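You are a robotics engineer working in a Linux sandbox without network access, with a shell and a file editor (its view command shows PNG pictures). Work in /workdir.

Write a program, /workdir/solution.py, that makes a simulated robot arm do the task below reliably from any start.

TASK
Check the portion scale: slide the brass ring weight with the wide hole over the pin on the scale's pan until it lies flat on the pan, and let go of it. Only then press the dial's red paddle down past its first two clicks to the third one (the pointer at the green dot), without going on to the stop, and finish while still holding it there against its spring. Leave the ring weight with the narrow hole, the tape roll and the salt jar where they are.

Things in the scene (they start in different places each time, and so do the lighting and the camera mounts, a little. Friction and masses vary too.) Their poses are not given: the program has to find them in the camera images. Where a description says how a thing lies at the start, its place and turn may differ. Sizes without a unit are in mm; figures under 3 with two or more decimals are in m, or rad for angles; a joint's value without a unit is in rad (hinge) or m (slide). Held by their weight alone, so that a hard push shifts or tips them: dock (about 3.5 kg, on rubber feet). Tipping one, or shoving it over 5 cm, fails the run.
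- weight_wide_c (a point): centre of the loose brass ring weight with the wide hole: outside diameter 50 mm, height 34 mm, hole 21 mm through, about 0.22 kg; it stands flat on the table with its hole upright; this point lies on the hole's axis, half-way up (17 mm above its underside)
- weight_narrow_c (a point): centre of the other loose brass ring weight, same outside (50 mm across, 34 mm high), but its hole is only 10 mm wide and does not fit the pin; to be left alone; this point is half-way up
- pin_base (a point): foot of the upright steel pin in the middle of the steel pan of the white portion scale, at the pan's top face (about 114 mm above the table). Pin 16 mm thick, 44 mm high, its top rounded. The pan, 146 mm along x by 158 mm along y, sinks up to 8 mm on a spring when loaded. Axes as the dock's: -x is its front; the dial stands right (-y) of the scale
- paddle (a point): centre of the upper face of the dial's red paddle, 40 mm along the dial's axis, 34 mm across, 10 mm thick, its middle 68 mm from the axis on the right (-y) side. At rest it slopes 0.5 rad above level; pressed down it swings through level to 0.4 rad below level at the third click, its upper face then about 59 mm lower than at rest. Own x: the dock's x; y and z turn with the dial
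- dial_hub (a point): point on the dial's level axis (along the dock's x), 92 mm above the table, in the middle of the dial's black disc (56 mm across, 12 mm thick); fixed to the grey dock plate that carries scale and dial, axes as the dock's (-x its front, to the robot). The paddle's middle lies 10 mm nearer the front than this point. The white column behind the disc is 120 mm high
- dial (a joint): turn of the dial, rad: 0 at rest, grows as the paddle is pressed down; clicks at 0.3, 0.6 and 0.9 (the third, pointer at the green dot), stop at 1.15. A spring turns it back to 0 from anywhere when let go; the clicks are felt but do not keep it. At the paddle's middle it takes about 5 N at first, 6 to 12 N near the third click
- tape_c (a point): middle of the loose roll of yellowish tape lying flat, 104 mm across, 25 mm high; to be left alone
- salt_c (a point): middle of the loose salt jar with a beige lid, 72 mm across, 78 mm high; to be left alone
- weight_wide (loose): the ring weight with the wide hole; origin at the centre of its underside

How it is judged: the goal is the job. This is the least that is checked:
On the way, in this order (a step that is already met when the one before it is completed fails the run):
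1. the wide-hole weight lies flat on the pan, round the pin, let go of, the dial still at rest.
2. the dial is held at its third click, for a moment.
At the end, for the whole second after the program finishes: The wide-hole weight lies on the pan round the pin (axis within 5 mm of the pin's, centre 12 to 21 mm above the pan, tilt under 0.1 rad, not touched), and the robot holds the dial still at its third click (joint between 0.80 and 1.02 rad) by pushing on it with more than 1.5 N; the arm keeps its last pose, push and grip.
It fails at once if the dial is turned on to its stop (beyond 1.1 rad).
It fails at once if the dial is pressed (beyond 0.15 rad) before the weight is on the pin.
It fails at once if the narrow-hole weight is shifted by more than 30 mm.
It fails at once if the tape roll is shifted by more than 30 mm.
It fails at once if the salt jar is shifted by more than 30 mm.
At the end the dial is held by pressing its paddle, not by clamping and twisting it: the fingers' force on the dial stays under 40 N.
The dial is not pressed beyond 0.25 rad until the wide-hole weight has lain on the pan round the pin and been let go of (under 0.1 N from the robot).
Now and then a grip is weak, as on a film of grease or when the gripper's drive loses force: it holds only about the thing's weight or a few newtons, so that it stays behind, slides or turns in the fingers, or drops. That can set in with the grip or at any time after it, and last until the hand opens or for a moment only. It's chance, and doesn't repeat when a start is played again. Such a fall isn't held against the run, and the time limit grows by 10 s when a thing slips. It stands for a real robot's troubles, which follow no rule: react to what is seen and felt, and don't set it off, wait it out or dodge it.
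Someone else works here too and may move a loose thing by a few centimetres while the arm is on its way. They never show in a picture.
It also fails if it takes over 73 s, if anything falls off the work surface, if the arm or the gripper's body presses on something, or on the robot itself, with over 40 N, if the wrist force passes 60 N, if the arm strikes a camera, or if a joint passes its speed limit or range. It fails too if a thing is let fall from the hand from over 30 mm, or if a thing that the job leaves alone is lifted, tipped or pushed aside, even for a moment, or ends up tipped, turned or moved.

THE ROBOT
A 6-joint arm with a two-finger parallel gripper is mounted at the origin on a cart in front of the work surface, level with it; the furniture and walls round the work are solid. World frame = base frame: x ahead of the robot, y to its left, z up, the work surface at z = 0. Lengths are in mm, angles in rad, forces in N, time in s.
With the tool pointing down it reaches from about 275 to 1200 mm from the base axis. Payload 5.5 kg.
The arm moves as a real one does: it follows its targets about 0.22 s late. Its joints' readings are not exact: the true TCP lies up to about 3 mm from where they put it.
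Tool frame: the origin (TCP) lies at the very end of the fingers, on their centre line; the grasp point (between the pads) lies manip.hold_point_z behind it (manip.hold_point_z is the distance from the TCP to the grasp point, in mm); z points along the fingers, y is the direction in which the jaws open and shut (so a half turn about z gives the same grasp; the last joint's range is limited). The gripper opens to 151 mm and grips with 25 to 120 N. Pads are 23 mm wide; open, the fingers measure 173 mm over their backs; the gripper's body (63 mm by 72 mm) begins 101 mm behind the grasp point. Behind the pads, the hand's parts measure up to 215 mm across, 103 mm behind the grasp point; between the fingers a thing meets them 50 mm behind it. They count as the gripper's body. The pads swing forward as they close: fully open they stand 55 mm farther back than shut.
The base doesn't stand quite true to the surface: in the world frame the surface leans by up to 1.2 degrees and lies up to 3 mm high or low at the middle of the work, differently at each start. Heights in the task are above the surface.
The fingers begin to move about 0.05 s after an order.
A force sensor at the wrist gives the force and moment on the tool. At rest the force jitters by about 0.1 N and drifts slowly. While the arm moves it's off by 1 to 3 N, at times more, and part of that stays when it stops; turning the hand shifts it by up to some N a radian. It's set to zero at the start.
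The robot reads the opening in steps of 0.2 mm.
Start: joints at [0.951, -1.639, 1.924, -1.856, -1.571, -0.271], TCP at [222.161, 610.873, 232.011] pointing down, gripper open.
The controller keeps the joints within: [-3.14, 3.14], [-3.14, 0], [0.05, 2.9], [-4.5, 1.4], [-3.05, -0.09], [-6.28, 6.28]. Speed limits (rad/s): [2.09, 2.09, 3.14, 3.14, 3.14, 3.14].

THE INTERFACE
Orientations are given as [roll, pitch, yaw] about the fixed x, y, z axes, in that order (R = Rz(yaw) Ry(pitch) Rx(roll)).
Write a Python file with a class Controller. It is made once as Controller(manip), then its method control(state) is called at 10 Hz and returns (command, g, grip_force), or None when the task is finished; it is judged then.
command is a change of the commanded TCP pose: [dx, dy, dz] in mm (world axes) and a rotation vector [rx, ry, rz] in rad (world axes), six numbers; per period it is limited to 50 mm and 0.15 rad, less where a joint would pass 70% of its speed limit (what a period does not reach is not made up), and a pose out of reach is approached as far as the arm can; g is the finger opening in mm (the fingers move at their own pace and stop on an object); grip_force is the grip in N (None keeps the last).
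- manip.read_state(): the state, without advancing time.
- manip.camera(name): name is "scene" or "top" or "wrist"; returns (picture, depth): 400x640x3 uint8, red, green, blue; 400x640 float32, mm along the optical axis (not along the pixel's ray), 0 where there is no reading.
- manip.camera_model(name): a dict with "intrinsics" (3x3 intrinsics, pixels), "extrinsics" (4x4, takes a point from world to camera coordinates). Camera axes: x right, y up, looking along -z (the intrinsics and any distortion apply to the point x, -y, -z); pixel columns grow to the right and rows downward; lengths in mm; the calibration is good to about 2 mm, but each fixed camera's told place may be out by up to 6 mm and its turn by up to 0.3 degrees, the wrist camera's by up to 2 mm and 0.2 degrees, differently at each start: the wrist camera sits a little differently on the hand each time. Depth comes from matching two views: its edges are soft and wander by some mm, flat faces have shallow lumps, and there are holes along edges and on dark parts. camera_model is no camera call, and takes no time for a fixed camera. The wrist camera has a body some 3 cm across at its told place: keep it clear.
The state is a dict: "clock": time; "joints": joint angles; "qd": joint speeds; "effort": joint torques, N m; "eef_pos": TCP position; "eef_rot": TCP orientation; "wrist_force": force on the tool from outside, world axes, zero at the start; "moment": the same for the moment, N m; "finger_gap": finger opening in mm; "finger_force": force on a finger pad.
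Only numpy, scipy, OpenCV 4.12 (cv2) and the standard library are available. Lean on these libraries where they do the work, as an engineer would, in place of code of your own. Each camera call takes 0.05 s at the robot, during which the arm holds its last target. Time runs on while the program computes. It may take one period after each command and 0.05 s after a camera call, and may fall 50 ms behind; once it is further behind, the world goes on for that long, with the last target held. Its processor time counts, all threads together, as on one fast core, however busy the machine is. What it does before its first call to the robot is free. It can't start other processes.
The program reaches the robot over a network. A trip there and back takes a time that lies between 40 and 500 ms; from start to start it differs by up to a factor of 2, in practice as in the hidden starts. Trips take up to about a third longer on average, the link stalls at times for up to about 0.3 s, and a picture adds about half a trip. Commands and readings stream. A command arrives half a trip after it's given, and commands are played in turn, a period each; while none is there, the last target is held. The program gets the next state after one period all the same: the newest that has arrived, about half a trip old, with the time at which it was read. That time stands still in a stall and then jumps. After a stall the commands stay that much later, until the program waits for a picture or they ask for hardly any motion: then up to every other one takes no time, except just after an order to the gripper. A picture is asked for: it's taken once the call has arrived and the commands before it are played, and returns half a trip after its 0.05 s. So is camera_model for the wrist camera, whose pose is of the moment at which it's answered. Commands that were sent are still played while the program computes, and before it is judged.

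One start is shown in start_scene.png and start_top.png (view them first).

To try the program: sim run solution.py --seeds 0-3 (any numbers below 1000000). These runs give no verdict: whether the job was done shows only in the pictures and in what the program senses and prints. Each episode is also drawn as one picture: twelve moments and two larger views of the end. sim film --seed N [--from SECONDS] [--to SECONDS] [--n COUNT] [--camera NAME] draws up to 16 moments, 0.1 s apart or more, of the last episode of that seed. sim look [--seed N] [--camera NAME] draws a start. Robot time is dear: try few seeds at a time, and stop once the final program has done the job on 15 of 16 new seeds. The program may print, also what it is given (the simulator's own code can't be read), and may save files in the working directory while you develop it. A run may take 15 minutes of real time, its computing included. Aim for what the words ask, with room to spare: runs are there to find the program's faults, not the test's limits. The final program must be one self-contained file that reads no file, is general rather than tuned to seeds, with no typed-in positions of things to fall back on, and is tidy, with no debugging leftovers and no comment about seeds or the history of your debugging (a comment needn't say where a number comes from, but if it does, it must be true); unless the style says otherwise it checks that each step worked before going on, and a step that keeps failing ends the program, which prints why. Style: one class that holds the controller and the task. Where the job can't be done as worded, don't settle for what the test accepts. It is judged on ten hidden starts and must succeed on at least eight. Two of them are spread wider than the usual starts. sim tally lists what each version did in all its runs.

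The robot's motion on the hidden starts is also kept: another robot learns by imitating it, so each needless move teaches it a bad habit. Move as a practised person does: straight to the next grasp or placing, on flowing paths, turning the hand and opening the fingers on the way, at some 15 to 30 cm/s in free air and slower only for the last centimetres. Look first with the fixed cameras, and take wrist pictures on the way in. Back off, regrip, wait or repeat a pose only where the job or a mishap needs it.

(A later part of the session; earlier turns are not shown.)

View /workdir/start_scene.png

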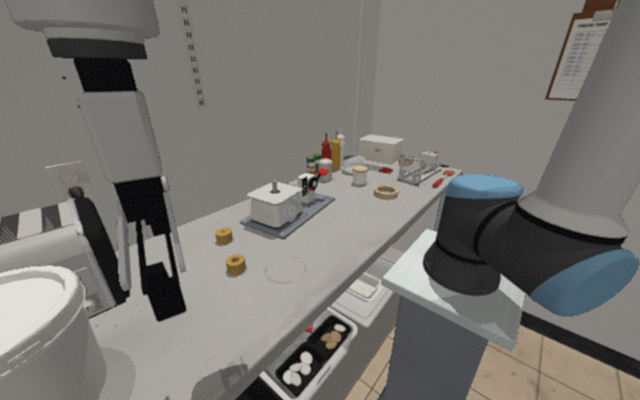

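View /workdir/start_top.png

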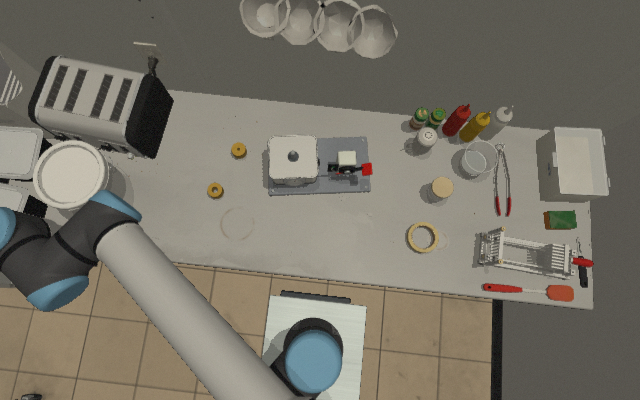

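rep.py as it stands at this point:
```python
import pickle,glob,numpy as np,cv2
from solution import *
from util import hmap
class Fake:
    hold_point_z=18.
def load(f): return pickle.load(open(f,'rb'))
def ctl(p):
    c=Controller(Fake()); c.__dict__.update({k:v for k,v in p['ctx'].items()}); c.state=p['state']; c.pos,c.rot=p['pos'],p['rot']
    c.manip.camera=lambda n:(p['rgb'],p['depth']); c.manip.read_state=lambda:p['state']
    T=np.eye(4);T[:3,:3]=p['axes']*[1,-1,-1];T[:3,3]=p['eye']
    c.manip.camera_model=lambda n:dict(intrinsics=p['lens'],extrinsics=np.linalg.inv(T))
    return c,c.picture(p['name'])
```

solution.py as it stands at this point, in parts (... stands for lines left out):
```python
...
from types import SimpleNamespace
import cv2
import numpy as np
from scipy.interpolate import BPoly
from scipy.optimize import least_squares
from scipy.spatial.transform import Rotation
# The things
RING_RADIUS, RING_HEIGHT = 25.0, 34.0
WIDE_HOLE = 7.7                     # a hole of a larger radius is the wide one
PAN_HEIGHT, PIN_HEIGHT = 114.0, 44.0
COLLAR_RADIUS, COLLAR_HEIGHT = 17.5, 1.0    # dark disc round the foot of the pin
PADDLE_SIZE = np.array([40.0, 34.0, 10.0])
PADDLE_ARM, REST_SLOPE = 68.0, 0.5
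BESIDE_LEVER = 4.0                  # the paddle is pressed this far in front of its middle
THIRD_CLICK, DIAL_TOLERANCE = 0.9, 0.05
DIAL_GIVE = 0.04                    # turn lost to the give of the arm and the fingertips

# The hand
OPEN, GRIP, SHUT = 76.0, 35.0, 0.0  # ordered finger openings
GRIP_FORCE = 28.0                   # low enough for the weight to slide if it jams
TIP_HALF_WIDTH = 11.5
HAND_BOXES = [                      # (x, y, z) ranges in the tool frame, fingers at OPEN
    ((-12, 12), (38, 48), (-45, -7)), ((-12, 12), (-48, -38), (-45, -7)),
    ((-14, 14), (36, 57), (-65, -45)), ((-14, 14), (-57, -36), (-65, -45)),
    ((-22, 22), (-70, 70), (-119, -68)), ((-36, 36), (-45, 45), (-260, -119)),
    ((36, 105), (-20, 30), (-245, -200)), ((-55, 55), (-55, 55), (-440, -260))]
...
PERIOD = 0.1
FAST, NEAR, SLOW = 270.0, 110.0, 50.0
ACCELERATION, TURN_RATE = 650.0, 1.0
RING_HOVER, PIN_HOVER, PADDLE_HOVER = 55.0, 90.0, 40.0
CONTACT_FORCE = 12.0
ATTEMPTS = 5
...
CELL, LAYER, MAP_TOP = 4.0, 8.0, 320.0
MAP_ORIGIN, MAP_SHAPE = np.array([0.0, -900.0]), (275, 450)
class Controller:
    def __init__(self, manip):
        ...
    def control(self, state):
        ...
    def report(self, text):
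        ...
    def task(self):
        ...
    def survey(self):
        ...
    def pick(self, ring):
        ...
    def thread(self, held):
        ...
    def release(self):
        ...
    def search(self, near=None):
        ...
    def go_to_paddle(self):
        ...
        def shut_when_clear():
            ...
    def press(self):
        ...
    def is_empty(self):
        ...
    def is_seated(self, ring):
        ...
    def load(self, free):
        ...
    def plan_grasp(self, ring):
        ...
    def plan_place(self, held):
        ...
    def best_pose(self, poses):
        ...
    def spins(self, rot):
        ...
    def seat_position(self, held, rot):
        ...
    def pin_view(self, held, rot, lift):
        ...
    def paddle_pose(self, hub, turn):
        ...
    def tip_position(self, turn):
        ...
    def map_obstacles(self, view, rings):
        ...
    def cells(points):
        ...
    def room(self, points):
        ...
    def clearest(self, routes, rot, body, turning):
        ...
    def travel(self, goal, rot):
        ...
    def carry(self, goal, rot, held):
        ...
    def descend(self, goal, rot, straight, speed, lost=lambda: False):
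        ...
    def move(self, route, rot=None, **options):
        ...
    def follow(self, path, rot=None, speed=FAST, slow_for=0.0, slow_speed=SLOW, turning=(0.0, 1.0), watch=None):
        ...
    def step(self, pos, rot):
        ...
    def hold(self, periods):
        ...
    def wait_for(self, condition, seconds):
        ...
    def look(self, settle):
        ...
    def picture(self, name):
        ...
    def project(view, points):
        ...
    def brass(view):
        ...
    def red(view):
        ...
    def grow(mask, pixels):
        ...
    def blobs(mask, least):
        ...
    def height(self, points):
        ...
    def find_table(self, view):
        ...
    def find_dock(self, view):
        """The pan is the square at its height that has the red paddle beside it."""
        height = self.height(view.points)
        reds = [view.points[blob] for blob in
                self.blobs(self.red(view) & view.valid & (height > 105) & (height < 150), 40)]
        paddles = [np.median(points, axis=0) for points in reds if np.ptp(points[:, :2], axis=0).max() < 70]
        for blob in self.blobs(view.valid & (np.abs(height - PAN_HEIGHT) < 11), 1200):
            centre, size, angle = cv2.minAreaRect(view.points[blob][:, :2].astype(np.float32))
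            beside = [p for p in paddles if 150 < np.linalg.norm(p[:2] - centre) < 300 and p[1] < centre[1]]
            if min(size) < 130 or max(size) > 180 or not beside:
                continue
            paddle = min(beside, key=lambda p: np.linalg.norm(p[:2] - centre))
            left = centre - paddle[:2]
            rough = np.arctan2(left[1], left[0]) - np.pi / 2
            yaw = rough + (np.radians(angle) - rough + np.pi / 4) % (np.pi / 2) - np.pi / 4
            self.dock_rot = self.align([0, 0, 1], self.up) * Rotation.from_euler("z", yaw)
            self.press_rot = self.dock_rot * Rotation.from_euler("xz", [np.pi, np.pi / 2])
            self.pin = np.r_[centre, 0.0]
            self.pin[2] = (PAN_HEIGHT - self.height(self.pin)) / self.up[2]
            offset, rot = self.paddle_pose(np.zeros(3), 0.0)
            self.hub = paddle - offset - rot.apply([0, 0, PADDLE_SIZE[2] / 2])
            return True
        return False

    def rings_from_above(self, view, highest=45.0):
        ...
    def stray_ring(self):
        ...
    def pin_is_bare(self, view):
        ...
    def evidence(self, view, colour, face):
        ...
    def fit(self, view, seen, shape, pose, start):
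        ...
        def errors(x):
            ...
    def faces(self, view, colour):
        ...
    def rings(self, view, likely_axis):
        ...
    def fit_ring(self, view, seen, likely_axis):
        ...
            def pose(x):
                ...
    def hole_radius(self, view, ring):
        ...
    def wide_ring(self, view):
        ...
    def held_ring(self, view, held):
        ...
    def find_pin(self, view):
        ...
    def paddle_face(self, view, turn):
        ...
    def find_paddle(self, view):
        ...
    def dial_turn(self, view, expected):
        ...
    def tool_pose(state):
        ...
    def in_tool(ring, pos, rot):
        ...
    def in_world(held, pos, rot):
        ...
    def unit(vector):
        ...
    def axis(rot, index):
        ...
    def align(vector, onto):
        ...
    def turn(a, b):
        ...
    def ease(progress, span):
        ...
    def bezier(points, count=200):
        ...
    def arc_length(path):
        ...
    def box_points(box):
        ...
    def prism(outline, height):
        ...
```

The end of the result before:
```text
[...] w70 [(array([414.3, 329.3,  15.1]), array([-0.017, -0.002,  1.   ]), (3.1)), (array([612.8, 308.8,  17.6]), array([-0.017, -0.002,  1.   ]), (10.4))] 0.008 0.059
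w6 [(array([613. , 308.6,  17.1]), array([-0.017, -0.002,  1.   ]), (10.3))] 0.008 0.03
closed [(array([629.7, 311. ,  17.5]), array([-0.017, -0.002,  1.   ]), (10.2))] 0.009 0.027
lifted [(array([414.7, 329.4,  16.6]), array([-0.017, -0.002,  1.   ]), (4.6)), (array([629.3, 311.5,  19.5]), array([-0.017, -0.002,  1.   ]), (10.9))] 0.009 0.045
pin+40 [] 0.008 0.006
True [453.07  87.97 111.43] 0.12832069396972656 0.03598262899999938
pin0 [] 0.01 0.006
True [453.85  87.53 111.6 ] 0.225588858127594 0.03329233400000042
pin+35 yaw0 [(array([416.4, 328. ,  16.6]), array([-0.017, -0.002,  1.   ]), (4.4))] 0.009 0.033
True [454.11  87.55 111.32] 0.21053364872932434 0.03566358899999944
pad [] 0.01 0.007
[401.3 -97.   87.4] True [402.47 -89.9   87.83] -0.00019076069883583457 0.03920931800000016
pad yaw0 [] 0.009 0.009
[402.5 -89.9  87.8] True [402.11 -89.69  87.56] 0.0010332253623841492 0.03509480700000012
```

```bash
cd /workdir; sed -i 's/^DIAL_GIVE = 0.04 /DIAL_GIVE = 0.05 /' solution.py; cat solution.py devtail.py > dev.py; sim run dev.py --seeds 20-25
```

```text
seed 20: ran (16.14 s, 0.26 s of it while the program computed)
  peaks (forces smoothed over 0.04 s; joint_speed as a share of its limit): {'wrist_N': 12.61, 'joint_speed': 0.43}; upsets: ['weight_wide was moved 26 mm at 1.5 s']
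  printed:
      0.4 s     grasp [360. 386.   0.] rpy [3.13 0.01 1.22] room 159
      2.8 s     pic 1 lag [-0.3  0.4  1. ] F [0.2 0.1 0.2] gap 76.0 ff 0.0
      2.8 s     wide [343.6 407.5  10.1] axis [-0.01  0.02  1.  ] hole 10.4
      2.8 s     grasp [344. 407.  -3.] rpy [3.13 0.01 1.22] room 165
      4.3 s  holding the wide-hole weight
      7.2 s     pic 2 lag [-0.4  0.7 -0.3] F [ 0.2  0.  -2.3] gap 49.5 ff 29.4
      7.2 s     held [  0.1   0.2 -11.6] (was [ -0.   -0.  -11.5]) axis [ 0. -0. -1.] rel pin [ -3.8  -5.9 104.6]
      7.2 s     pin True [484.4  39.4 115.2] moved [ 2.7  6.5 -3.8] score 0.185
      9.5 s     pic 3 lag [-0.1  0.1  0.5] F [-0.2  0.2 -0.1] gap 49.5 ff 29.5
      9.5 s     held [  0.5   0.3 -11.7] (was [  0.1   0.2 -11.6]) axis [ 0. -0. -1.] rel pin [-0.1  0.5 16.2]
      9.5 s  the weight lies on the pan round the pin
     12.1 s     pic 5 lag [0.1 0.2 0. ] F [-0.1 -0.1 -0. ] gap -0.0 ff 0.0
     12.1 s     hub True moved [ 5.3  7.  -3.3] rel pin [ -75.2 -170.6  -22.2]
     14.8 s     pic 6 lag [ 0.5 -1.3  1.2] F [-2.3 -6.8  7.8] gap -0.0 ff 4.8
     14.8 s  dial at 0.89 rad, pressed with 7.7 N
    /workdir/data/r_1_484.pkl
seed 21: ran (15.95 s, 0.28 s of it while the program computed)
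  peaks (forces smoothed over 0.04 s; joint_speed as a share of its limit): {'wrist_N': 13.36, 'joint_speed': 0.26}
  printed:
      0.3 s     grasp [429. 418.  11.] rpy [-3.13  0.01  1.22] room 108
      2.7 s     pic 1 lag [-0.4  0.3  1.1] F [ 0.1  0.1 -0.1] gap 76.0 ff 0.0
      2.7 s     wide [425.6 414.   14.1] axis [0.01 0.01 1.  ] hole 10.4
      2.7 s     grasp [425. 414.   1.] rpy [-3.13  0.01  1.22] room 98
      4.1 s  holding the wide-hole weight
      7.2 s     pic 2 lag [-0.4  0.6 -0.3] F [ 0.3  0.1 -2.4] gap 48.0 ff 29.3
      7.2 s     held [ -0.2   0.1 -11.4] (was [  0.   -0.  -11.5]) axis [ 0.  0. -1.] rel pin [ -2.5  -7.  104.4]
      7.2 s     pin True [612.    4.8 112.7] moved [-1.4 -3.4 -8. ] score 0.154
      9.4 s     pic 3 lag [-0.1  0.   0.6] F [-0.2  0.1 -0.4] gap 48.0 ff 29.4
      9.4 s     held [  0.2   0.2 -11.5] (was [ -0.2   0.1 -11.4]) axis [ 0.  0. -1.] rel pin [-0.1  0.4 16.2]
      9.4 s  the weight lies on the pan round the pin
     12.0 s     pic 5 lag [0.1 0.2 0. ] F [0.  0.1 0.1] gap -0.0 ff 0.0
     12.0 s     hub True moved [-1.  -2.9 -3.8] rel pin [ -58.4 -174.9  -20.1]
     14.6 s     pic 6 lag [ 0.3 -1.2  1.1] F [-4.3 -5.9  9.5] gap 0.0 ff 5.6
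     14.6 s  dial at 0.90 rad, pressed with 9.2 N
    /workdir/data/r_3_612.pkl
seed 22: ran (16.19 s, 0.16 s of it while the program computed)
  peaks (forces smoothed over 0.04 s; joint_speed as a share of its limit): {'wrist_N': 12.3, 'joint_speed': 0.35}
  printed:
      0.4 s     grasp [396. 431.   4.] rpy [-3.14  0.01  1.22] room 41
      2.7 s     pic 1 lag [-0.4  0.4  1.1] F [ 0.1 -0.1 -0.1] gap 76.0 ff 0.0
      2.7 s     wide [397.1 434.   11.1] axis [0.01 0.   1.  ] hole 10.4
      2.7 s     grasp [397. 434.  -2.] rpy [-3.14  0.01  1.22] room 38
      4.1 s  holding the wide-hole weight
      7.3 s     pic 2 lag [-0.8  1.  -0.2] F [-0.1 -0.2 -1.9] gap 47.8 ff 34.6
      7.3 s     held [ -0.4   0.5 -11.7] (was [  0.   -0.  -11.5]) axis [ 0. -0. -1.] rel pin [ -4.2  -5.9 104.7]
      7.3 s     pin True [644.6  61.2 109.5] moved [ 3.4  2.9 -4.6] score 0.191
      9.5 s     pic 3 lag [-0.1  0.   0.5] F [-0.2  0.1 -0.1] gap 47.8 ff 34.7
      9.5 s     held [ -0.3   0.3 -11.9] (was [ -0.4   0.5 -11.7]) axis [ 0.  0. -1.] rel pin [-0.3  0.3 16.2]
      9.5 s  the weight lies on the pan round the pin
     12.2 s     pic 5 lag [0.1 0.2 0. ] F [-0.2 -0.1  0.1] gap -0.0 ff 0.0
     12.2 s     hub True moved [ 5.7  4.6 -3.5] rel pin [ -50.3 -175.2  -21.4]
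     14.8 s     pic 6 lag [ 0.6 -0.8  1.1] F [-3.4 -2.8 11.4] gap 0.0 ff 5.7
     14.8 s  dial at 0.91 rad, pressed with 11.2 N
    /workdir/data/r_4_644.pkl
seed 23: ran (15.93 s, 0.14 s of it while the program computed)
  peaks (forces smoothed over 0.04 s; joint_speed as a share of its limit): {'wrist_N': 13.25, 'joint_speed': 0.24}; upsets: ['weight_wide was moved 27 mm at 2.1 s']
  printed:
      0.3 s     grasp [543. 231.   6.] rpy [3.13 0.01 1.22] room 42
      3.4 s     pic 1 lag [-0.6  0.6  1.2] F [0.1 0.4 0.2] gap 76.0 ff 0.0
      3.4 s     wide [561.9 251.4  16.6] axis [-0.01  0.01  1.  ] hole 10.2
      3.4 s     grasp [562. 251.   4.] rpy [3.13 0.01 1.22] room 58
      4.8 s  holding the wide-hole weight
      7.4 s     pic 2 lag [-0.2  0.1 -0.3] F [ 0.1  0.1 -2.4] gap 49.3 ff 29.4
      7.4 s     held [  0.2   0.3 -11.4] (was [ -0.   -0.  -11.5]) axis [ 0. -0. -1.] rel pin [ -1.7  -7.6 104.3]
      7.4 s     pin True [677.3  67.8 117. ] moved [-2.8  6.  -2.5] score 0.196
      9.5 s     pic 3 lag [-0.   0.   0.7] F [-1.1  0.3  2.3] gap 47.4 ff 39.9
      9.5 s     held [ 0.1  0.4 -9.1] (was [  0.2   0.3 -11.4]) axis [ 0. -0. -1.] rel pin [-0.1 -0.1 14.2]
      9.5 s  the weight lies on the pan round the pin
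     12.1 s     pic 5 lag [0.1 0.3 0. ] F [-0.1  0.3  0.1] gap 0.0 ff 0.0
     12.1 s     hub True moved [1.6 6.9 2.8] rel pin [ -55.7 -174.4  -20.9]
     14.6 s     pic 6 lag [ 0.3 -1.1  1. ] F [-4.1 -6.4  8.4] gap 0.0 ff 5.3
     14.6 s  dial at 0.89 rad, pressed with 8.3 N
    /workdir/data/r_2_677.pkl
seed 24: ran (16.98 s, 0.36 s of it while the program computed)
  peaks (forces smoothed over 0.04 s; joint_speed as a share of its limit): {'wrist_N': 14.41, 'joint_speed': 0.34}; upsets: ['weight_wide was moved 35 mm at 2.3 s']
  printed:
      0.5 s     grasp [591. 336.  12.] rpy [ 3.14 -0.02  1.22] room 113
      3.5 s     pic 1 lag [-0.5  0.3  0.9] F [-0.1 -0.2 -0.2] gap 76.0 ff 0.0
      3.5 s     wide [564.9 316.5  19.2] axis [-0.01 -0.02  1.  ] hole 10.4
      3.5 s     grasp [565. 317.   6.] rpy [ 3.14 -0.02  1.22] room 81
      5.2 s  holding the wide-hole weight
      7.9 s     pic 2 lag [-0.2  0.5 -0.2] F [-0.  -0.1 -2.2] gap 49.5 ff 29.4
      7.9 s     held [  0.1  -1.5 -12. ] (was [  0.   -0.  -11.5]) axis [ 0.  0. -1.] rel pin [ -4.5  -5.9 105. ]
      7.9 s     pin True [596.4  16.7 114. ] moved [ 5.3 -6.  -1.9] score 0.179
     10.2 s     pic 3 lag [-0.   0.   0.6] F [-1.1  0.1  1.7] gap 48.0 ff 36.0
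     10.2 s     held [  0.   -1.7 -10.2] (was [  0.1  -1.5 -12. ]) axis [ 0.  0. -1.] rel pin [-0.2  0.  14.3]
     10.2 s  the weight lies on the pan round the pin
     13.0 s     pic 5 lag [0.  0.1 0. ] F [-0.   0.  -0.1] gap 0.0 ff 0.0
     13.0 s     hub True moved [ 5.3 -5.8  1.6] rel pin [ -55.1 -175.6  -21.3]
     15.6 s     pic 6 lag [ 0.5 -0.8  1.1] F [-4.  -0.5 13.5] gap 0.0 ff 6.2
     15.6 s  dial at 0.93 rad, pressed with 13.7 N
    /workdir/data/r_5_596.pkl
seed 25: ran (16.47 s, 0.16 s of it while the program computed)
  peaks (forces smoothed over 0.04 s; joint_speed as a share of its limit): {'wrist_N': 12.24, 'joint_speed': 0.33}
  printed:
      0.4 s     grasp [595. 323.  -6.] rpy [-3.13  0.01  1.22] room 161
      3.5 s     pic 1 lag [-0.5  0.4  1. ] F [-0.1 -0.1 -0.2] gap 76.0 ff 0.0
      3.5 s     wide [597.9 326.2  10.2] axis [0.02 0.01 1.  ] hole 10.5
      3.5 s     grasp [598. 326.  -3.] rpy [-3.13  0.01  1.22] room 160
      4.8 s  holding the wide-hole weight
      7.6 s     pic 2 lag [ 0.   0.6 -0.2] F [-0.3  0.2 -1.7] gap 48.4 ff 29.2
      7.6 s     held [  0.1  -1.2 -11.9] (was [  0.   -0.  -11.5]) axis [ 0. -0. -1.] rel pin [ -3.5  -6.1 105. ]
      7.6 s     pin True [521.4   7.2 112.5] moved [0.3 4.  4.6] score 0.190
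      9.7 s     pic 3 lag [-0.1  0.   0.5] F [-0.6  0.2  0.6] gap 48.4 ff 29.4
      9.7 s     held [  0.2  -1.4 -12. ] (was [  0.1  -1.2 -11.9]) axis [ 0.  0. -1.] rel pin [-0.2  0.2 16.2]
      9.7 s  the weight lies on the pan round the pin
     12.5 s     pic 5 lag [0.  0.1 0. ] F [-0.1  0.2  0.2] gap 0.0 ff 0.0
     12.5 s     hub True moved [6.2 3.1 5.8] rel pin [ -54.7 -175.8  -22.3]
     15.1 s     pic 6 lag [ 0.5 -0.8  1. ] F [-2.5 -0.2 11.7] gap 0.0 ff 5.5
     15.1 s  dial at 0.91 rad, pressed with 11.5 N
    /workdir/data/r_6_521.pkl
seed 20 drawn, picture: /workdir/pics/film_20_20.png
seed 21 drawn, picture: /workdir/pics/film_20_21.png
seed 22 drawn, picture: /workdir/pics/film_20_22.png
seed 23 drawn, picture: /workdir/pics/film_20_23.png
seed 24 drawn, picture: /workdir/pics/film_20_24.png
seed 25 drawn, picture: /workdir/pics/film_20_25.png
6 run
```

```bash
cd /workdir; cat > t5.py <<'E'
from rep import *
for f in sorted(glob.glob('data/r_*.pkl')):
    log,pics=load(f); last=pics[-1]['ctx']; d=last['hub']-last['pin']
    true=np.arctan2(d[1],d[0])-np.arctan2(-175.5,-55)
    c,v=ctl(dict(pics[0],ctx=pics[1]['ctx'])); h=c.height(v.points)
    b=[b for b in c.blobs(v.valid&(abs(h-114)<11),1200) if np.linalg.norm(v.points[b].mean(0)-last['pin'])<30][0]
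    z=v.points[b][:,:2].astype(float)@[1,1j]; z-=z.mean()
    print(f,np.degrees([true,last['dock_rot'].as_euler('xyz')[2],np.angle(-(z**4).sum())/4]).round(1))
log,pics=load('data/r_2_677.pkl')
for st,p,g in log[38:92]: print(round(st['clock'],2),st['eef_pos'].round(1),g,round(st['finger_gap'],1),round(st['finger_force'],1),st['wrist_force'].round(1))
E
python3 t5.py
```

View /workdir/pics/film_20_23.png

```text
data/r_0_453.pkl [2.5 0.7 1.6]
data/r_1_484.pkl [-0.9  5.4  3.9]
data/r_2_677.pkl [-9.  -8.8 -9.5]
data/r_3_612.pkl [-9.7 -8.6 -8.5]
data/r_4_644.pkl [3.5 2.1 3.8]
data/r_5_596.pkl [-0. -0.  0.]
data/r_6_521.pkl [-3.  -3.1 -3. ]
4.57 [561.8 251.2   8.2] 35.0 76.0 0.0 [-0.3 -0.  -0.1]
4.66 [561.8 251.2   5.9] 35.0 63.0 0.0 [-0.1  0.2 -0.6]
4.77 [562.3 251.3   5.6] 35.0 49.3 28.5 [-0.7  0.4  5.2]
4.87 [562.4 251.3   5.6] 35.0 49.3 28.9 [-2.1 -0.5  8.7]
4.96 [562.4 251.3   5.6] 35.0 49.3 28.9 [-2.  -0.5  8.7]
5.06 [562.2 251.3   5.8] 35.0 49.3 29.3 [ 0.1  0.2 -2.2]
5.17 [561.6 251.2   8. ] 35.0 49.3 29.4 [-0.3  0.1 -3.3]
5.27 [561.6 251.   14.4] 35.0 49.3 29.4 [ 0.1  0.  -3.3]
5.37 [562.  250.5  26. ] 35.0 49.3 29.4 [-0.3  1.  -3.9]
5.47 [563.1 249.   42.7] 35.0 49.3 29.4 [-0.1  0.5 -3.9]
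5.57 [565.4 245.7  63.6] 35.0 49.3 29.4 [-0.5  0.5 -3.3]
5.66 [568.7 240.8  84.5] 35.0 49.3 29.4 [-0.9  0.4 -3.1]
5.77 [574.  232.  109.2] 35.0 49.3 29.4 [-1.2  1.4 -1.4]
5.86 [580.  221.9 129. ] 35.0 49.3 29.4 [ 0.   0.6 -1.4]
5.96 [588.  208.3 148.7] 35.0 49.3 29.4 [-1.1  1.  -1.2]
6.07 [598.3 190.8 166.9] 35.0 49.3 29.4 [-0.6  1.1 -1.2]
6.17 [609.  172.5 180.6] 35.0 49.3 29.4 [-0.2  0.2 -1.3]
6.27 [620.5 152.7 191.5] 35.0 49.3 29.4 [-1.   0.6 -1.7]
6.37 [632.7 132.  199.6] 35.0 49.3 29.4 [ 1.4 -0.3 -2. ]
6.46 [643.7 113.  205. ] 35.0 49.3 29.4 [ 0.3 -0.2 -2.4]
6.57 [655.5  92.7 208.9] 35.0 49.3 29.4 [ 0.5 -1.1 -0.9]
6.67 [664.1  77.5 210.9] 35.0 49.3 29.4 [-0.1 -0.4 -1.6]
6.76 [669.7  67.6 211.9] 35.0 49.3 29.4 [ 0.6 -0.7 -2.1]
6.87 [673.5  60.6 212.4] 35.0 49.3 29.4 [ 0.2 -0.2 -2.6]
7.46 [676.4  55.3 212.8] 35.0 49.3 29.4 [ 0.   0.  -2.5]
7.56 [676.4  55.3 212.8] 35.0 49.3 29.4 [ 0.   0.  -2.4]
7.67 [676.5  55.8 212.4] 35.0 49.3 29.4 [ 0.1 -0.1 -2.1]
7.76 [676.5  57.3 210.9] 35.0 49.3 29.4 [-0.1 -0.1 -2.1]
7.86 [676.5  60.3 206.5] 35.0 49.3 29.4 [-0.6 -0.1 -2.1]
7.97 [676.4  63.8 198.7] 35.0 49.3 29.4 [ 0.3  0.2 -2.5]
8.07 [676.3  66.1 190. ] 35.0 49.3 29.4 [ 0.4  0.1 -2.9]
8.16 [676.3  67.3 182.5] 35.0 49.3 29.4 [ 0.4 -0.1 -2.7]
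8.26 [676.2  67.9 175.8] 35.0 49.3 29.4 [-0.   0.6 -2.4]
8.37 [676.3  68.1 169.8] 35.0 49.3 29.4 [ 0.1  0.2 -2.6]
8.47 [676.3  68.2 164.7] 35.0 49.3 29.4 [-0.2  0.1 -2.4]
8.57 [676.4  68.2 159.8] 35.0 49.3 29.4 [-0.1 -0.2 -2.5]
8.67 [676.4  68.1 155. ] 35.0 49.3 29.4 [ 0.2  0.4 -2.3]
8.76 [676.5  68.1 150.6] 35.0 49.3 29.4 [-0.  -0.3 -2.1]
8.86 [676.5  68.  145.8] 35.0 47.4 39.7 [-1.  -0.3 -1.8]
8.96 [676.5  68.  141. ] 35.0 47.4 39.5 [ 0.3 -0.3 -2.5]
9.06 [676.6  68.  136.2] 35.0 47.4 39.5 [-0.1 -0.1 -2.4]
9.17 [676.6  67.9 131.1] 35.0 47.4 39.5 [ 0.   0.4 -2.3]
9.27 [676.6  67.9 126.6] 76.0 47.4 39.5 [ 0.5  0.3 -2.5]
9.64 [676.9  67.8 121. ] 76.0 47.4 40.0 [-1.1  0.2  2.5]
9.74 [677.   67.8 120.9] 76.0 47.4 40.0 [-1.2  0.3  2.8]
9.84 [676.9  67.8 120.7] 76.0 61.8 0.0 [-0.1  0.1  0.3]
9.93 [676.9  67.8 120.6] 76.0 75.3 0.0 [-0.1  0.1  0.2]
10.03 [676.9  67.8 120.6] 76.0 76.0 0.0 [-0.1  0.1  0.2]
10.13 [676.8  67.8 121. ] 76.0 76.0 0.0 [-0.2  0.2 -0.2]
10.24 [676.7  67.8 123.7] 76.0 76.0 0.0 [ 0.5  0.2 -0.4]
10.34 [676.6  67.7 130.5] 76.0 76.0 0.0 [ 0.2 -0.  -1.7]
10.44 [676.2  66.8 142.1] 76.0 76.0 0.0 [-0.2  1.7 -0.8]
10.53 [675.   63.8 155. ] 76.0 76.0 0.0 [0.5 0.7 0.3]
10.63 [671.9  56.  167.6] 0.0 76.0 0.0 [ 0.8  1.9 -0.2]
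```

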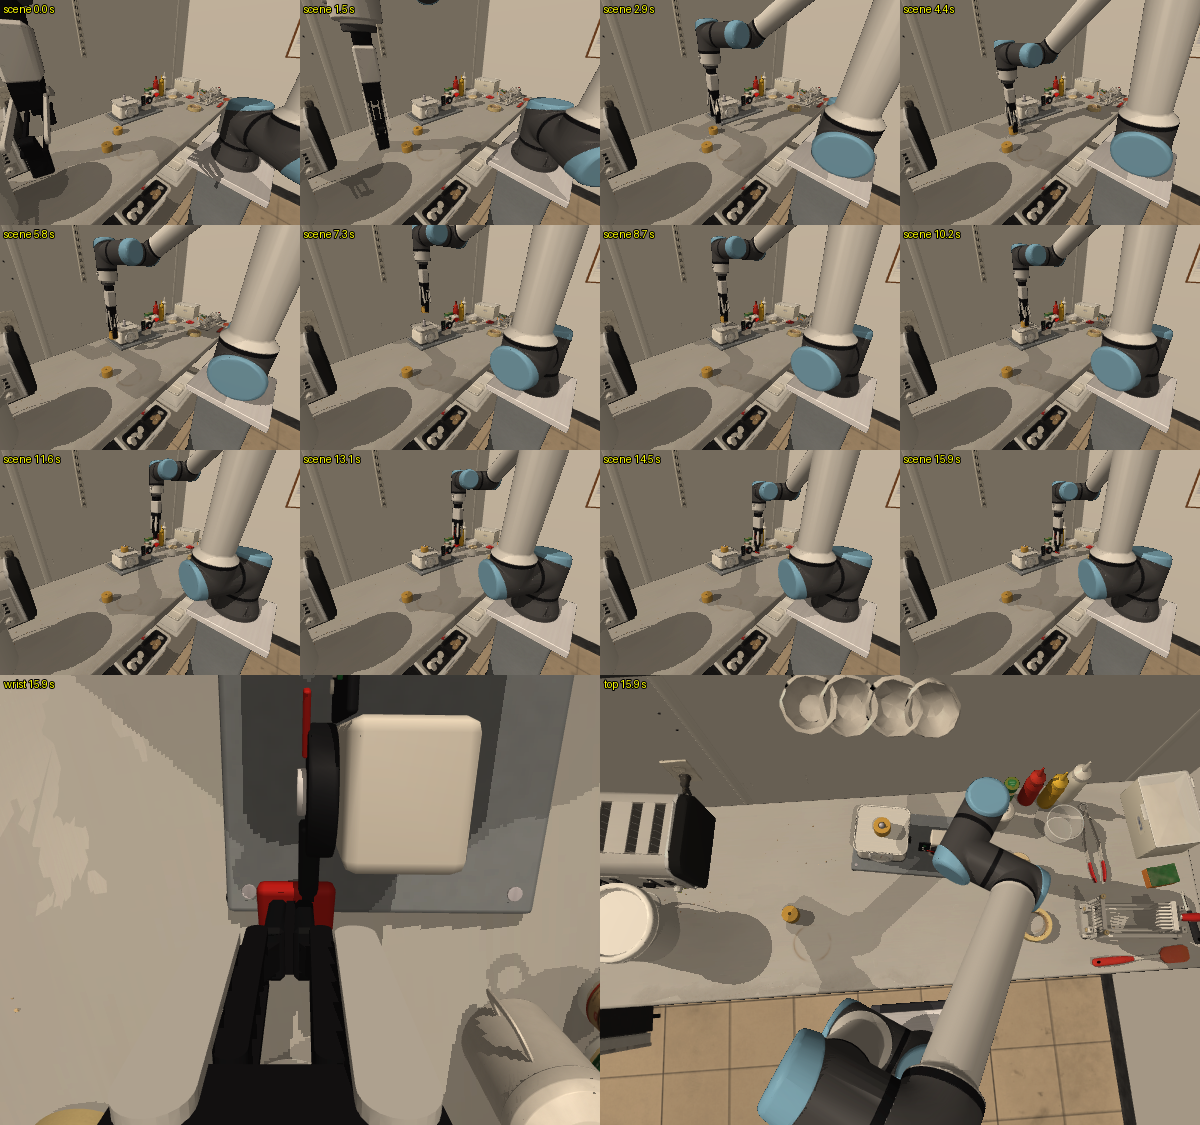

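```bash
cd /workdir; cat > t6.py <<'E'
from rep import *
for f in sorted(glob.glob('data/r_*.pkl')):
    log,pics=load(f)
    c,v=ctl(pics[2]); q=c.faces(v,c.brass(v))&(v.depth<240)
    fin=np.zeros((400,640),bool); fin[355:395,270:370]=1;fin[215:240,250:262]=1
    c2,v2=ctl(pics[-1]); r=c2.paddle_face(v2,.9)
    print(f,'brass',np.percentile(v.hsv[q],[1,99],axis=0).ravel(),'finger',np.percentile(v.hsv[fin],[50,99],axis=0).ravel(),c.brass(v)[fin].mean().round(3),'red',r.sum(),np.percentile(v2.hsv[r],[1,50],axis=0).ravel())
E
python3 t6.py
python3 - <<'E'
s=open('/workdir/solution.py').read()
def rep(a,b):
    global s
    assert s.count(a)==1,a
    s=s.replace(a,b)
rep('''            centre, size, angle = cv2''','''            centre, size, _ = cv2''')
rep('''            left = centre - paddle[:2]
            rough = np.arctan2(left[1], left[0]) - np.pi / 2
            yaw = rough + (np.radians(angle) - rough + np.pi / 4) % (np.pi / 2) - np.pi / 4
''','''            yaw = np.arctan2(paddle[1] - centre[1], paddle[0] - centre[0]) - PADDLE_BEARING
''')
rep('''BESIDE_LEVER = 4.0 ''','''PADDLE_BEARING = -1.803             # direction from the pin to the paddle, in the dock's axes
BESIDE_LEVER = 4.0 ''')
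open('/workdir/solution.py','w').write(s)
E
cat > droptail.py <<'E'

Dev=Controller
class Controller(Dev):
    n=None
    def carry(s,*a):
        if s.n is None: s.n=0; s.at=DROPS[int(s.pin[0]*7)%len(DROPS)]; s.report(f'   WILL DROP at {s.at}')
        return (yield from Dev.carry(s,*a))
    def tamper(s,c):
        if s.n is None or c is None: return c
        s.n+=1
        if s.at<=s.n<s.at+3: return c[0],56,c[2]
        return c
E
(cat solution.py devtail.py droptail.py; echo "DROPS=[3,9,12,15,18]") > drop.py; sim run drop.py --seeds 30-35 | grep -v ' pic '
```

```text
data/r_0_453.pkl brass [ 18.   165.    81.    21.   189.   101.47] finger [ 70.  64.  11. 170. 255.  17.] 0.0 red 1061 [  0. 208.  89.   1. 223.  97.]
data/r_1_484.pkl brass [ 17. 144.  77.  19. 183. 204.] finger [ 70.    51.    14.   173.   191.    32.01] 0.001 red 1100 [  0.   181.99  83.     1.   200.   103.  ]
data/r_2_677.pkl brass [ 18. 181.  78.  20. 194. 209.] finger [ 70.  43.  15. 173. 142.  21.] 0.0 red 1080 [  0.   212.79  87.     1.   227.   106.  ]
data/r_3_612.pkl brass [ 18. 166.  72.  24. 195. 242.] finger [ 90. 102.   7. 173. 255.  15.] 0.0 red 958 [  0.   210.    93.57   1.   227.   111.  ]
data/r_4_644.pkl brass [ 18. 164.  59.  28. 206. 202.] finger [ 75. 128.   5. 170. 255.  12.] 0.0 red 1010 [  0. 214.  76.   1. 230. 104.]
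data/r_5_596.pkl brass [ 17.   167.    44.    22.   205.44 210.44] finger [ 80. 128.   5. 170. 255.  64.] 0.0 red 881 [  0.  216.   86.8   1.  228.  145. ]
data/r_6_521.pkl brass [ 18. 171.  64.  21. 192. 231.] finger [ 80.    78.    10.   173.   255.   102.02] 0.0 red 1139 [  0.   215.   121.52   1.   226.   219.  ]
seed 30: ran (22.92 s, 0.42 s of it while the program computed)
  peaks (forces smoothed over 0.04 s; joint_speed as a share of its limit): {'wrist_N': 13.4, 'joint_speed': 0.27}
  printed:
      0.3 s     grasp [533. 442.  -9.] rpy [3.13 0.01 1.22] room 64
      2.9 s     wide [539.7 445.5   9.2] axis [-0.01  0.01  1.  ] hole 10.3
      2.9 s     grasp [540. 445.  -4.] rpy [3.13 0.01 1.22] room 60
      4.1 s  holding the wide-hole weight
      4.1 s     WILL DROP at 18
      6.4 s  the weight slipped out of the fingers
      9.0 s     wide [531.7 111.4  16.4] axis [-0.01  0.01  1.  ] hole 10.5
      9.0 s  found the weight again
      9.0 s     grasp [532. 111.   3.] rpy [3.13 0.01 1.6 ] room 20
     10.9 s     wide [531.4 110.1  12.5] axis [-0.01  0.01  1.  ] hole 10.3
     10.9 s     grasp [532. 110.  -0.] rpy [3.13 0.01 1.6 ] room 20
     12.2 s  holding the wide-hole weight
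     14.3 s     held [ -1.   -0.3 -12. ] (was [ -0.    0.  -11.5]) axis [-0.  0. -1.] rel pin [ -0.4  -7.6 105. ]
     14.3 s     pin True [519.3 -11.1 112.5] moved [4.3 4.9 5.2] score 0.203
     16.4 s     held [ -0.7  -0.1 -12. ] (was [ -1.   -0.3 -12. ]) axis [-0.  0. -1.] rel pin [-0.1  0.4 16.2]
     16.4 s  the weight lies on the pan round the pin
     19.0 s     hub True moved [6.3 4.1 7.6] rel pin [ -52.8 -176.1  -22.1]
     21.5 s  dial at 0.92 rad, pressed with 12.6 N
    /workdir/data/r_7_519.pkl
seed 31: ran (29.38 s, 0.15 s of it while the program computed)
  peaks (forces smoothed over 0.04 s; joint_speed as a share of its limit): {'wrist_N': 12.89, 'joint_speed': 0.4}; upsets: ['weight_wide was moved 18 mm at 2.5 s']
  printed:
      0.3 s     grasp [645. 219.  12.] rpy [ 3.12 -0.02  1.22] room 34
      3.6 s     wide [641.4 238.6  19.6] axis [-0.02 -0.01  1.  ] hole 10.4
      3.6 s     grasp [642. 239.   7.] rpy [ 3.12 -0.02  1.22] room 50
      5.0 s  holding the wide-hole weight
      5.0 s     WILL DROP at 12
      7.3 s  the weight is no longer in the hand
      8.1 s  found the weight again
      8.1 s     grasp [611. 399.  26.] rpy [ 3.12 -0.02  1.22] room 126
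     10.5 s     wide [605.2 397.3  26.1] axis [-0.71 -0.7   0.01] hole 0.0
     10.5 s     grasp [608. 400.  22.] rpy [-3.13  0.79 -2.35] room 130
     14.0 s     wide [601.9 396.8  27.2] axis [0.71 0.7  0.03] hole 3.0
     14.0 s     grasp [605. 400.  23.] rpy [-3.13  0.81 -2.35] room 126
     15.2 s  holding the wide-hole weight
     19.3 s     held [-0.8  1.5 -3.1] (was [ 0.   0.  -4.5]) axis [ 0.708 -0.    -0.706] rel pin [ 18.4 -51.1 103.1]
     19.3 s     pin False [641.8  59.4 121.9] moved [0. 0. 0.] score 0.006
     19.3 s  the pin is not in sight
     20.5 s     held [-0.8  1.6 -3.1] (was [-0.8  1.5 -3.1]) axis [ 0.708 -0.    -0.706] rel pin [  0.2  -0.9 129.6]
     20.5 s     pin True [638.9  60.7 118.3] moved [-2.9  1.3 -3.6] score 0.161
     22.9 s     held [-0.7  1.8 -3.2] (was [-0.8  1.6 -3.1]) axis [ 0.708 -0.    -0.706] rel pin [-0.1  0.  16.5]
     22.9 s  the weight lies on the pan round the pin
     25.6 s     hub True moved [-3.   3.1 -2.1] rel pin [ -55.2 -174.8  -22.4]
     28.0 s  dial at 0.92 rad, pressed with 11.6 N
    /workdir/data/r_8_638.pkl
seed 32: ran (23.87 s, 0.13 s of it while the program computed)
  peaks (forces smoothed over 0.04 s; joint_speed as a share of its limit): {'wrist_N': 12.93, 'joint_speed': 0.32}
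  printed:
      0.3 s     grasp [354. 255.   9.] rpy [ 3.14 -0.01  1.22] room 93
      3.0 s     wide [354.1 245.7  16.3] axis [-0.01 -0.    1.  ] hole 10.3
      3.0 s     grasp [354. 246.   3.] rpy [ 3.14 -0.01  1.22] room 87
      4.3 s  holding the wide-hole weight
      4.3 s     WILL DROP at 3
      5.2 s  the weight slipped out of the fingers
      6.0 s     wide [353.4 246.4  18.6] axis [-0.01 -0.    1.  ] hole 10.6
      6.0 s  found the weight again
      6.0 s     grasp [353. 246.   6.] rpy [ 3.14 -0.01  1.22] room 87
      7.5 s     wide [352.  246.6  16.3] axis [-0.01 -0.    1.  ] hole 10.3
      7.5 s     grasp [352. 247.   3.] rpy [ 3.14 -0.01  1.22] room 88
      8.7 s  holding the wide-hole weight
      9.4 s  the weight slipped out of the fingers
     10.3 s     wide [353.4 246.1  18.5] axis [-0.01 -0.    1.  ] hole 10.4
     10.3 s  found the weight again
     10.3 s     grasp [354. 246.   6.] rpy [ 3.14 -0.01  1.22] room 87
     11.6 s     wide [352.7 246.4  16.5] axis [-0.01 -0.    1.  ] hole 10.3
     11.6 s     grasp [353. 246.   3.] rpy [ 3.14 -0.01  1.22] room 88
     12.8 s  holding the wide-hole weight
     15.3 s     held [ -0.6  -0.3 -11.5] (was [  0.    0.  -11.5]) axis [ 0.  0. -1.] rel pin [ -3.9  -7.2 104.4]
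     15.3 s     pin True [529.2  44.1 115.7] moved [ 1.3 -9.6 -5.1] score 0.142
     17.5 s     held [-0.5 -0.3 -9.4] (was [ -0.6  -0.3 -11.5]) axis [ 0. -0. -1.] rel pin [-0.   0.1 14.2]
     17.5 s  the weight lies on the pan round the pin
     20.0 s     hub True moved [ 2.5 -7.8 -0.9] rel pin [ -54.5 -176.2  -20.6]
     22.5 s  dial at 0.89 rad, pressed with 8.4 N
    /workdir/data/r_10_529.pkl
seed 33: ran (33.11 s, 0.33 s of it while the program computed)
  peaks (forces smoothed over 0.04 s; joint_speed as a share of its limit): {'wrist_N': 13.31, 'joint_speed': 0.34}; upsets: ['weight_wide was moved 18 mm at 2.3 s']
  printed:
      0.3 s     grasp [513. 258.   3.] rpy [-3.13  0.01  1.22] room 22
      3.3 s     wide [533.  264.   11.5] axis [0.02 0.01 1.  ] hole 10.5
      3.3 s     grasp [533. 264.  -1.] rpy [-3.12 -0.    2.01] room 29
      4.7 s     wide [531.1 265.   12.1] axis [0.02 0.01 1.  ] hole 10.2
      4.7 s     grasp [531. 265.  -1.] rpy [-3.12 -0.    2.01] room 32
      5.9 s  holding the wide-hole weight
      5.9 s     WILL DROP at 9
      7.4 s  the weight slipped out of the fingers
      8.6 s  found the weight again
      8.6 s     grasp [444. 337.   6.] rpy [-3.12 -0.    2.01] room 94
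     10.8 s  the weight is not where it was expected
     16.0 s  found the weight again
     16.0 s     grasp [444. 336.   7.] rpy [-3.13  0.01  1.22] room 68
     18.3 s     wide [548.  239.3  10.7] axis [0.02 0.01 1.  ] hole 9.8
     18.3 s     grasp [548. 239.  -2.] rpy [-3.13 -0.01  2.64] room 26
     20.7 s     wide [547.9 238.3  11.5] axis [0.02 0.01 1.  ] hole 10.4
     20.7 s     grasp [548. 238.  -2.] rpy [-3.13 -0.01  2.64] room 23
     21.9 s  holding the wide-hole weight
     24.1 s     held [  0.4  -0.  -10.9] (was [ -0.    0.  -11.5]) axis [-0.  0. -1.] rel pin [  5.6  -2.3 103.9]
     24.1 s     pin True [672.5 151.5 107.5] moved [-3.4  3.9 -4.6] score 0.176
     26.2 s     held [  0.6   0.1 -11.1] (was [  0.4  -0.  -10.9]) axis [-0.  0. -1.] rel pin [-0.3  0.2 16.4]
     26.2 s  the weight lies on the pan round the pin
     29.2 s     hub True moved [ 2.5  5.4 -3. ] rel pin [ -50.  -175.1  -21.1]
     31.7 s  dial at 0.93 rad, pressed with 11.0 N
    /workdir/data/r_9_672.pkl
seed 34: ran (20.12 s, 0.41 s of it while the program computed)
  peaks (forces smoothed over 0.04 s; joint_speed as a share of its limit): {'wrist_N': 12.16, 'joint_speed': 0.24}
  printed:
      0.3 s     grasp [469. 213.   1.] rpy [-3.14  0.    1.38] room 24
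      3.2 s     wide [472.5 218.6  13.4] axis [ 0. -0.  1.] hole 10.3
      3.2 s     grasp [472. 219.   0.] rpy [-3.14  0.    1.38] room 32
      4.5 s  holding the wide-hole weight
      4.5 s     WILL DROP at 18
      6.6 s  the weight is no longer in the hand
      7.2 s     wide [458.  -12.8 134.1] axis [-0.07  0.42  0.9 ] hole 10.7
      7.2 s  found the weight again
      7.2 s     grasp [458. -14. 128.] rpy [-3.14  0.22  1.74] room 54
      8.6 s     wide [457.6 -13.6 134. ] axis [-0.13  0.41  0.9 ] hole 10.3
      8.6 s     grasp [458. -15. 128.] rpy [-3.14  0.22  1.88] room 49
      9.9 s  holding the wide-hole weight
     11.5 s     held [ 0.1 -0.6 -3.4] (was [ 0.  -0.  -4.5]) axis [ 0.219  0.    -0.976] rel pin [  6.4 -31.6 103.4]
     11.5 s     pin True [496.2  72.7 108.6] moved [ 4.8  7.3 -2.7] score 0.225
     13.7 s     held [ 0.  -0.5 -3.5] (was [ 0.1 -0.6 -3.4]) axis [ 0.219  0.    -0.976] rel pin [ 0.  -0.  16.8]
     13.7 s  the weight lies on the pan round the pin
     16.3 s     hub True moved [5.4 6.9 0.4] rel pin [ -54.6 -176.   -19.9]
     18.8 s  dial at 0.89 rad, pressed with 9.3 N
    /workdir/data/r_11_496.pkl
seed 35: ran (26.7 s, 0.24 s of it while the program computed)
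  peaks (forces smoothed over 0.04 s; joint_speed as a share of its limit): {'wrist_N': 14.64, 'joint_speed': 0.28}; upsets: ['weight_wide was moved 22 mm at 1.2 s']
  printed:
      0.4 s     grasp [328. 401.   8.] rpy [-3.13 -0.01  1.22] room 181
      2.6 s     wide [333.8 374.8  17. ] axis [ 0.01 -0.01  1.  ] hole 10.3
      2.6 s     grasp [334. 375.   4.] rpy [-3.13 -0.01  1.22] room 173
      4.0 s  holding the wide-hole weight
      4.0 s     WILL DROP at 12
      5.8 s  the weight slipped out of the fingers
      7.0 s  found the weight again
      7.0 s     grasp [580. 365.   7.] rpy [-3.13 -0.01  1.22] room 138
      9.4 s  the weight is not where it was expected
     12.0 s     wide [383.1 229.9  18.8] axis [ 0.01 -0.01  1.  ] hole 10.2
     12.0 s  found the weight again
     12.0 s     grasp [383. 230.   6.] rpy [-3.14 -0.01  1.74] room 166
     14.2 s     wide [385.1 229.   16.1] axis [ 0.01 -0.01  1.  ] hole 10.3
     14.2 s     grasp [385. 229.   3.] rpy [-3.14 -0.01  1.74] room 165
     15.6 s  holding the wide-hole weight
     18.2 s     held [  0.1   0.3 -11.5] (was [ -0.    0.  -11.5]) axis [-0.  0. -1.] rel pin [ -0.2  -6.7 104.6]
     18.2 s     pin True [488.3 -38.3 111.4] moved [ 2.2  0.2 -2.1] score 0.167
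     20.3 s     held [  0.1   0.2 -11.6] (was [  0.1   0.3 -11.5]) axis [-0.  0. -1.] rel pin [-0.2  0.1 16.4]
     20.3 s  the weight lies on the pan round the pin
     22.8 s     hub True moved [ 4.7  1.3 -0.1] rel pin [ -52.9 -176.3  -21.4]
     25.3 s  dial at 0.93 rad, pressed with 13.8 N
    /workdir/data/r_12_488.pkl
seed 30 drawn, picture: /workdir/pics/film_26_30.png
seed 31 drawn, picture: /workdir/pics/film_26_31.png
seed 32 drawn, picture: /workdir/pics/film_26_32.png
seed 33 drawn, picture: /workdir/pics/film_26_33.png
seed 34 drawn, picture: /workdir/pics/film_26_34.png
seed 35 drawn, picture: /workdir/pics/film_26_35.png
6 run
```

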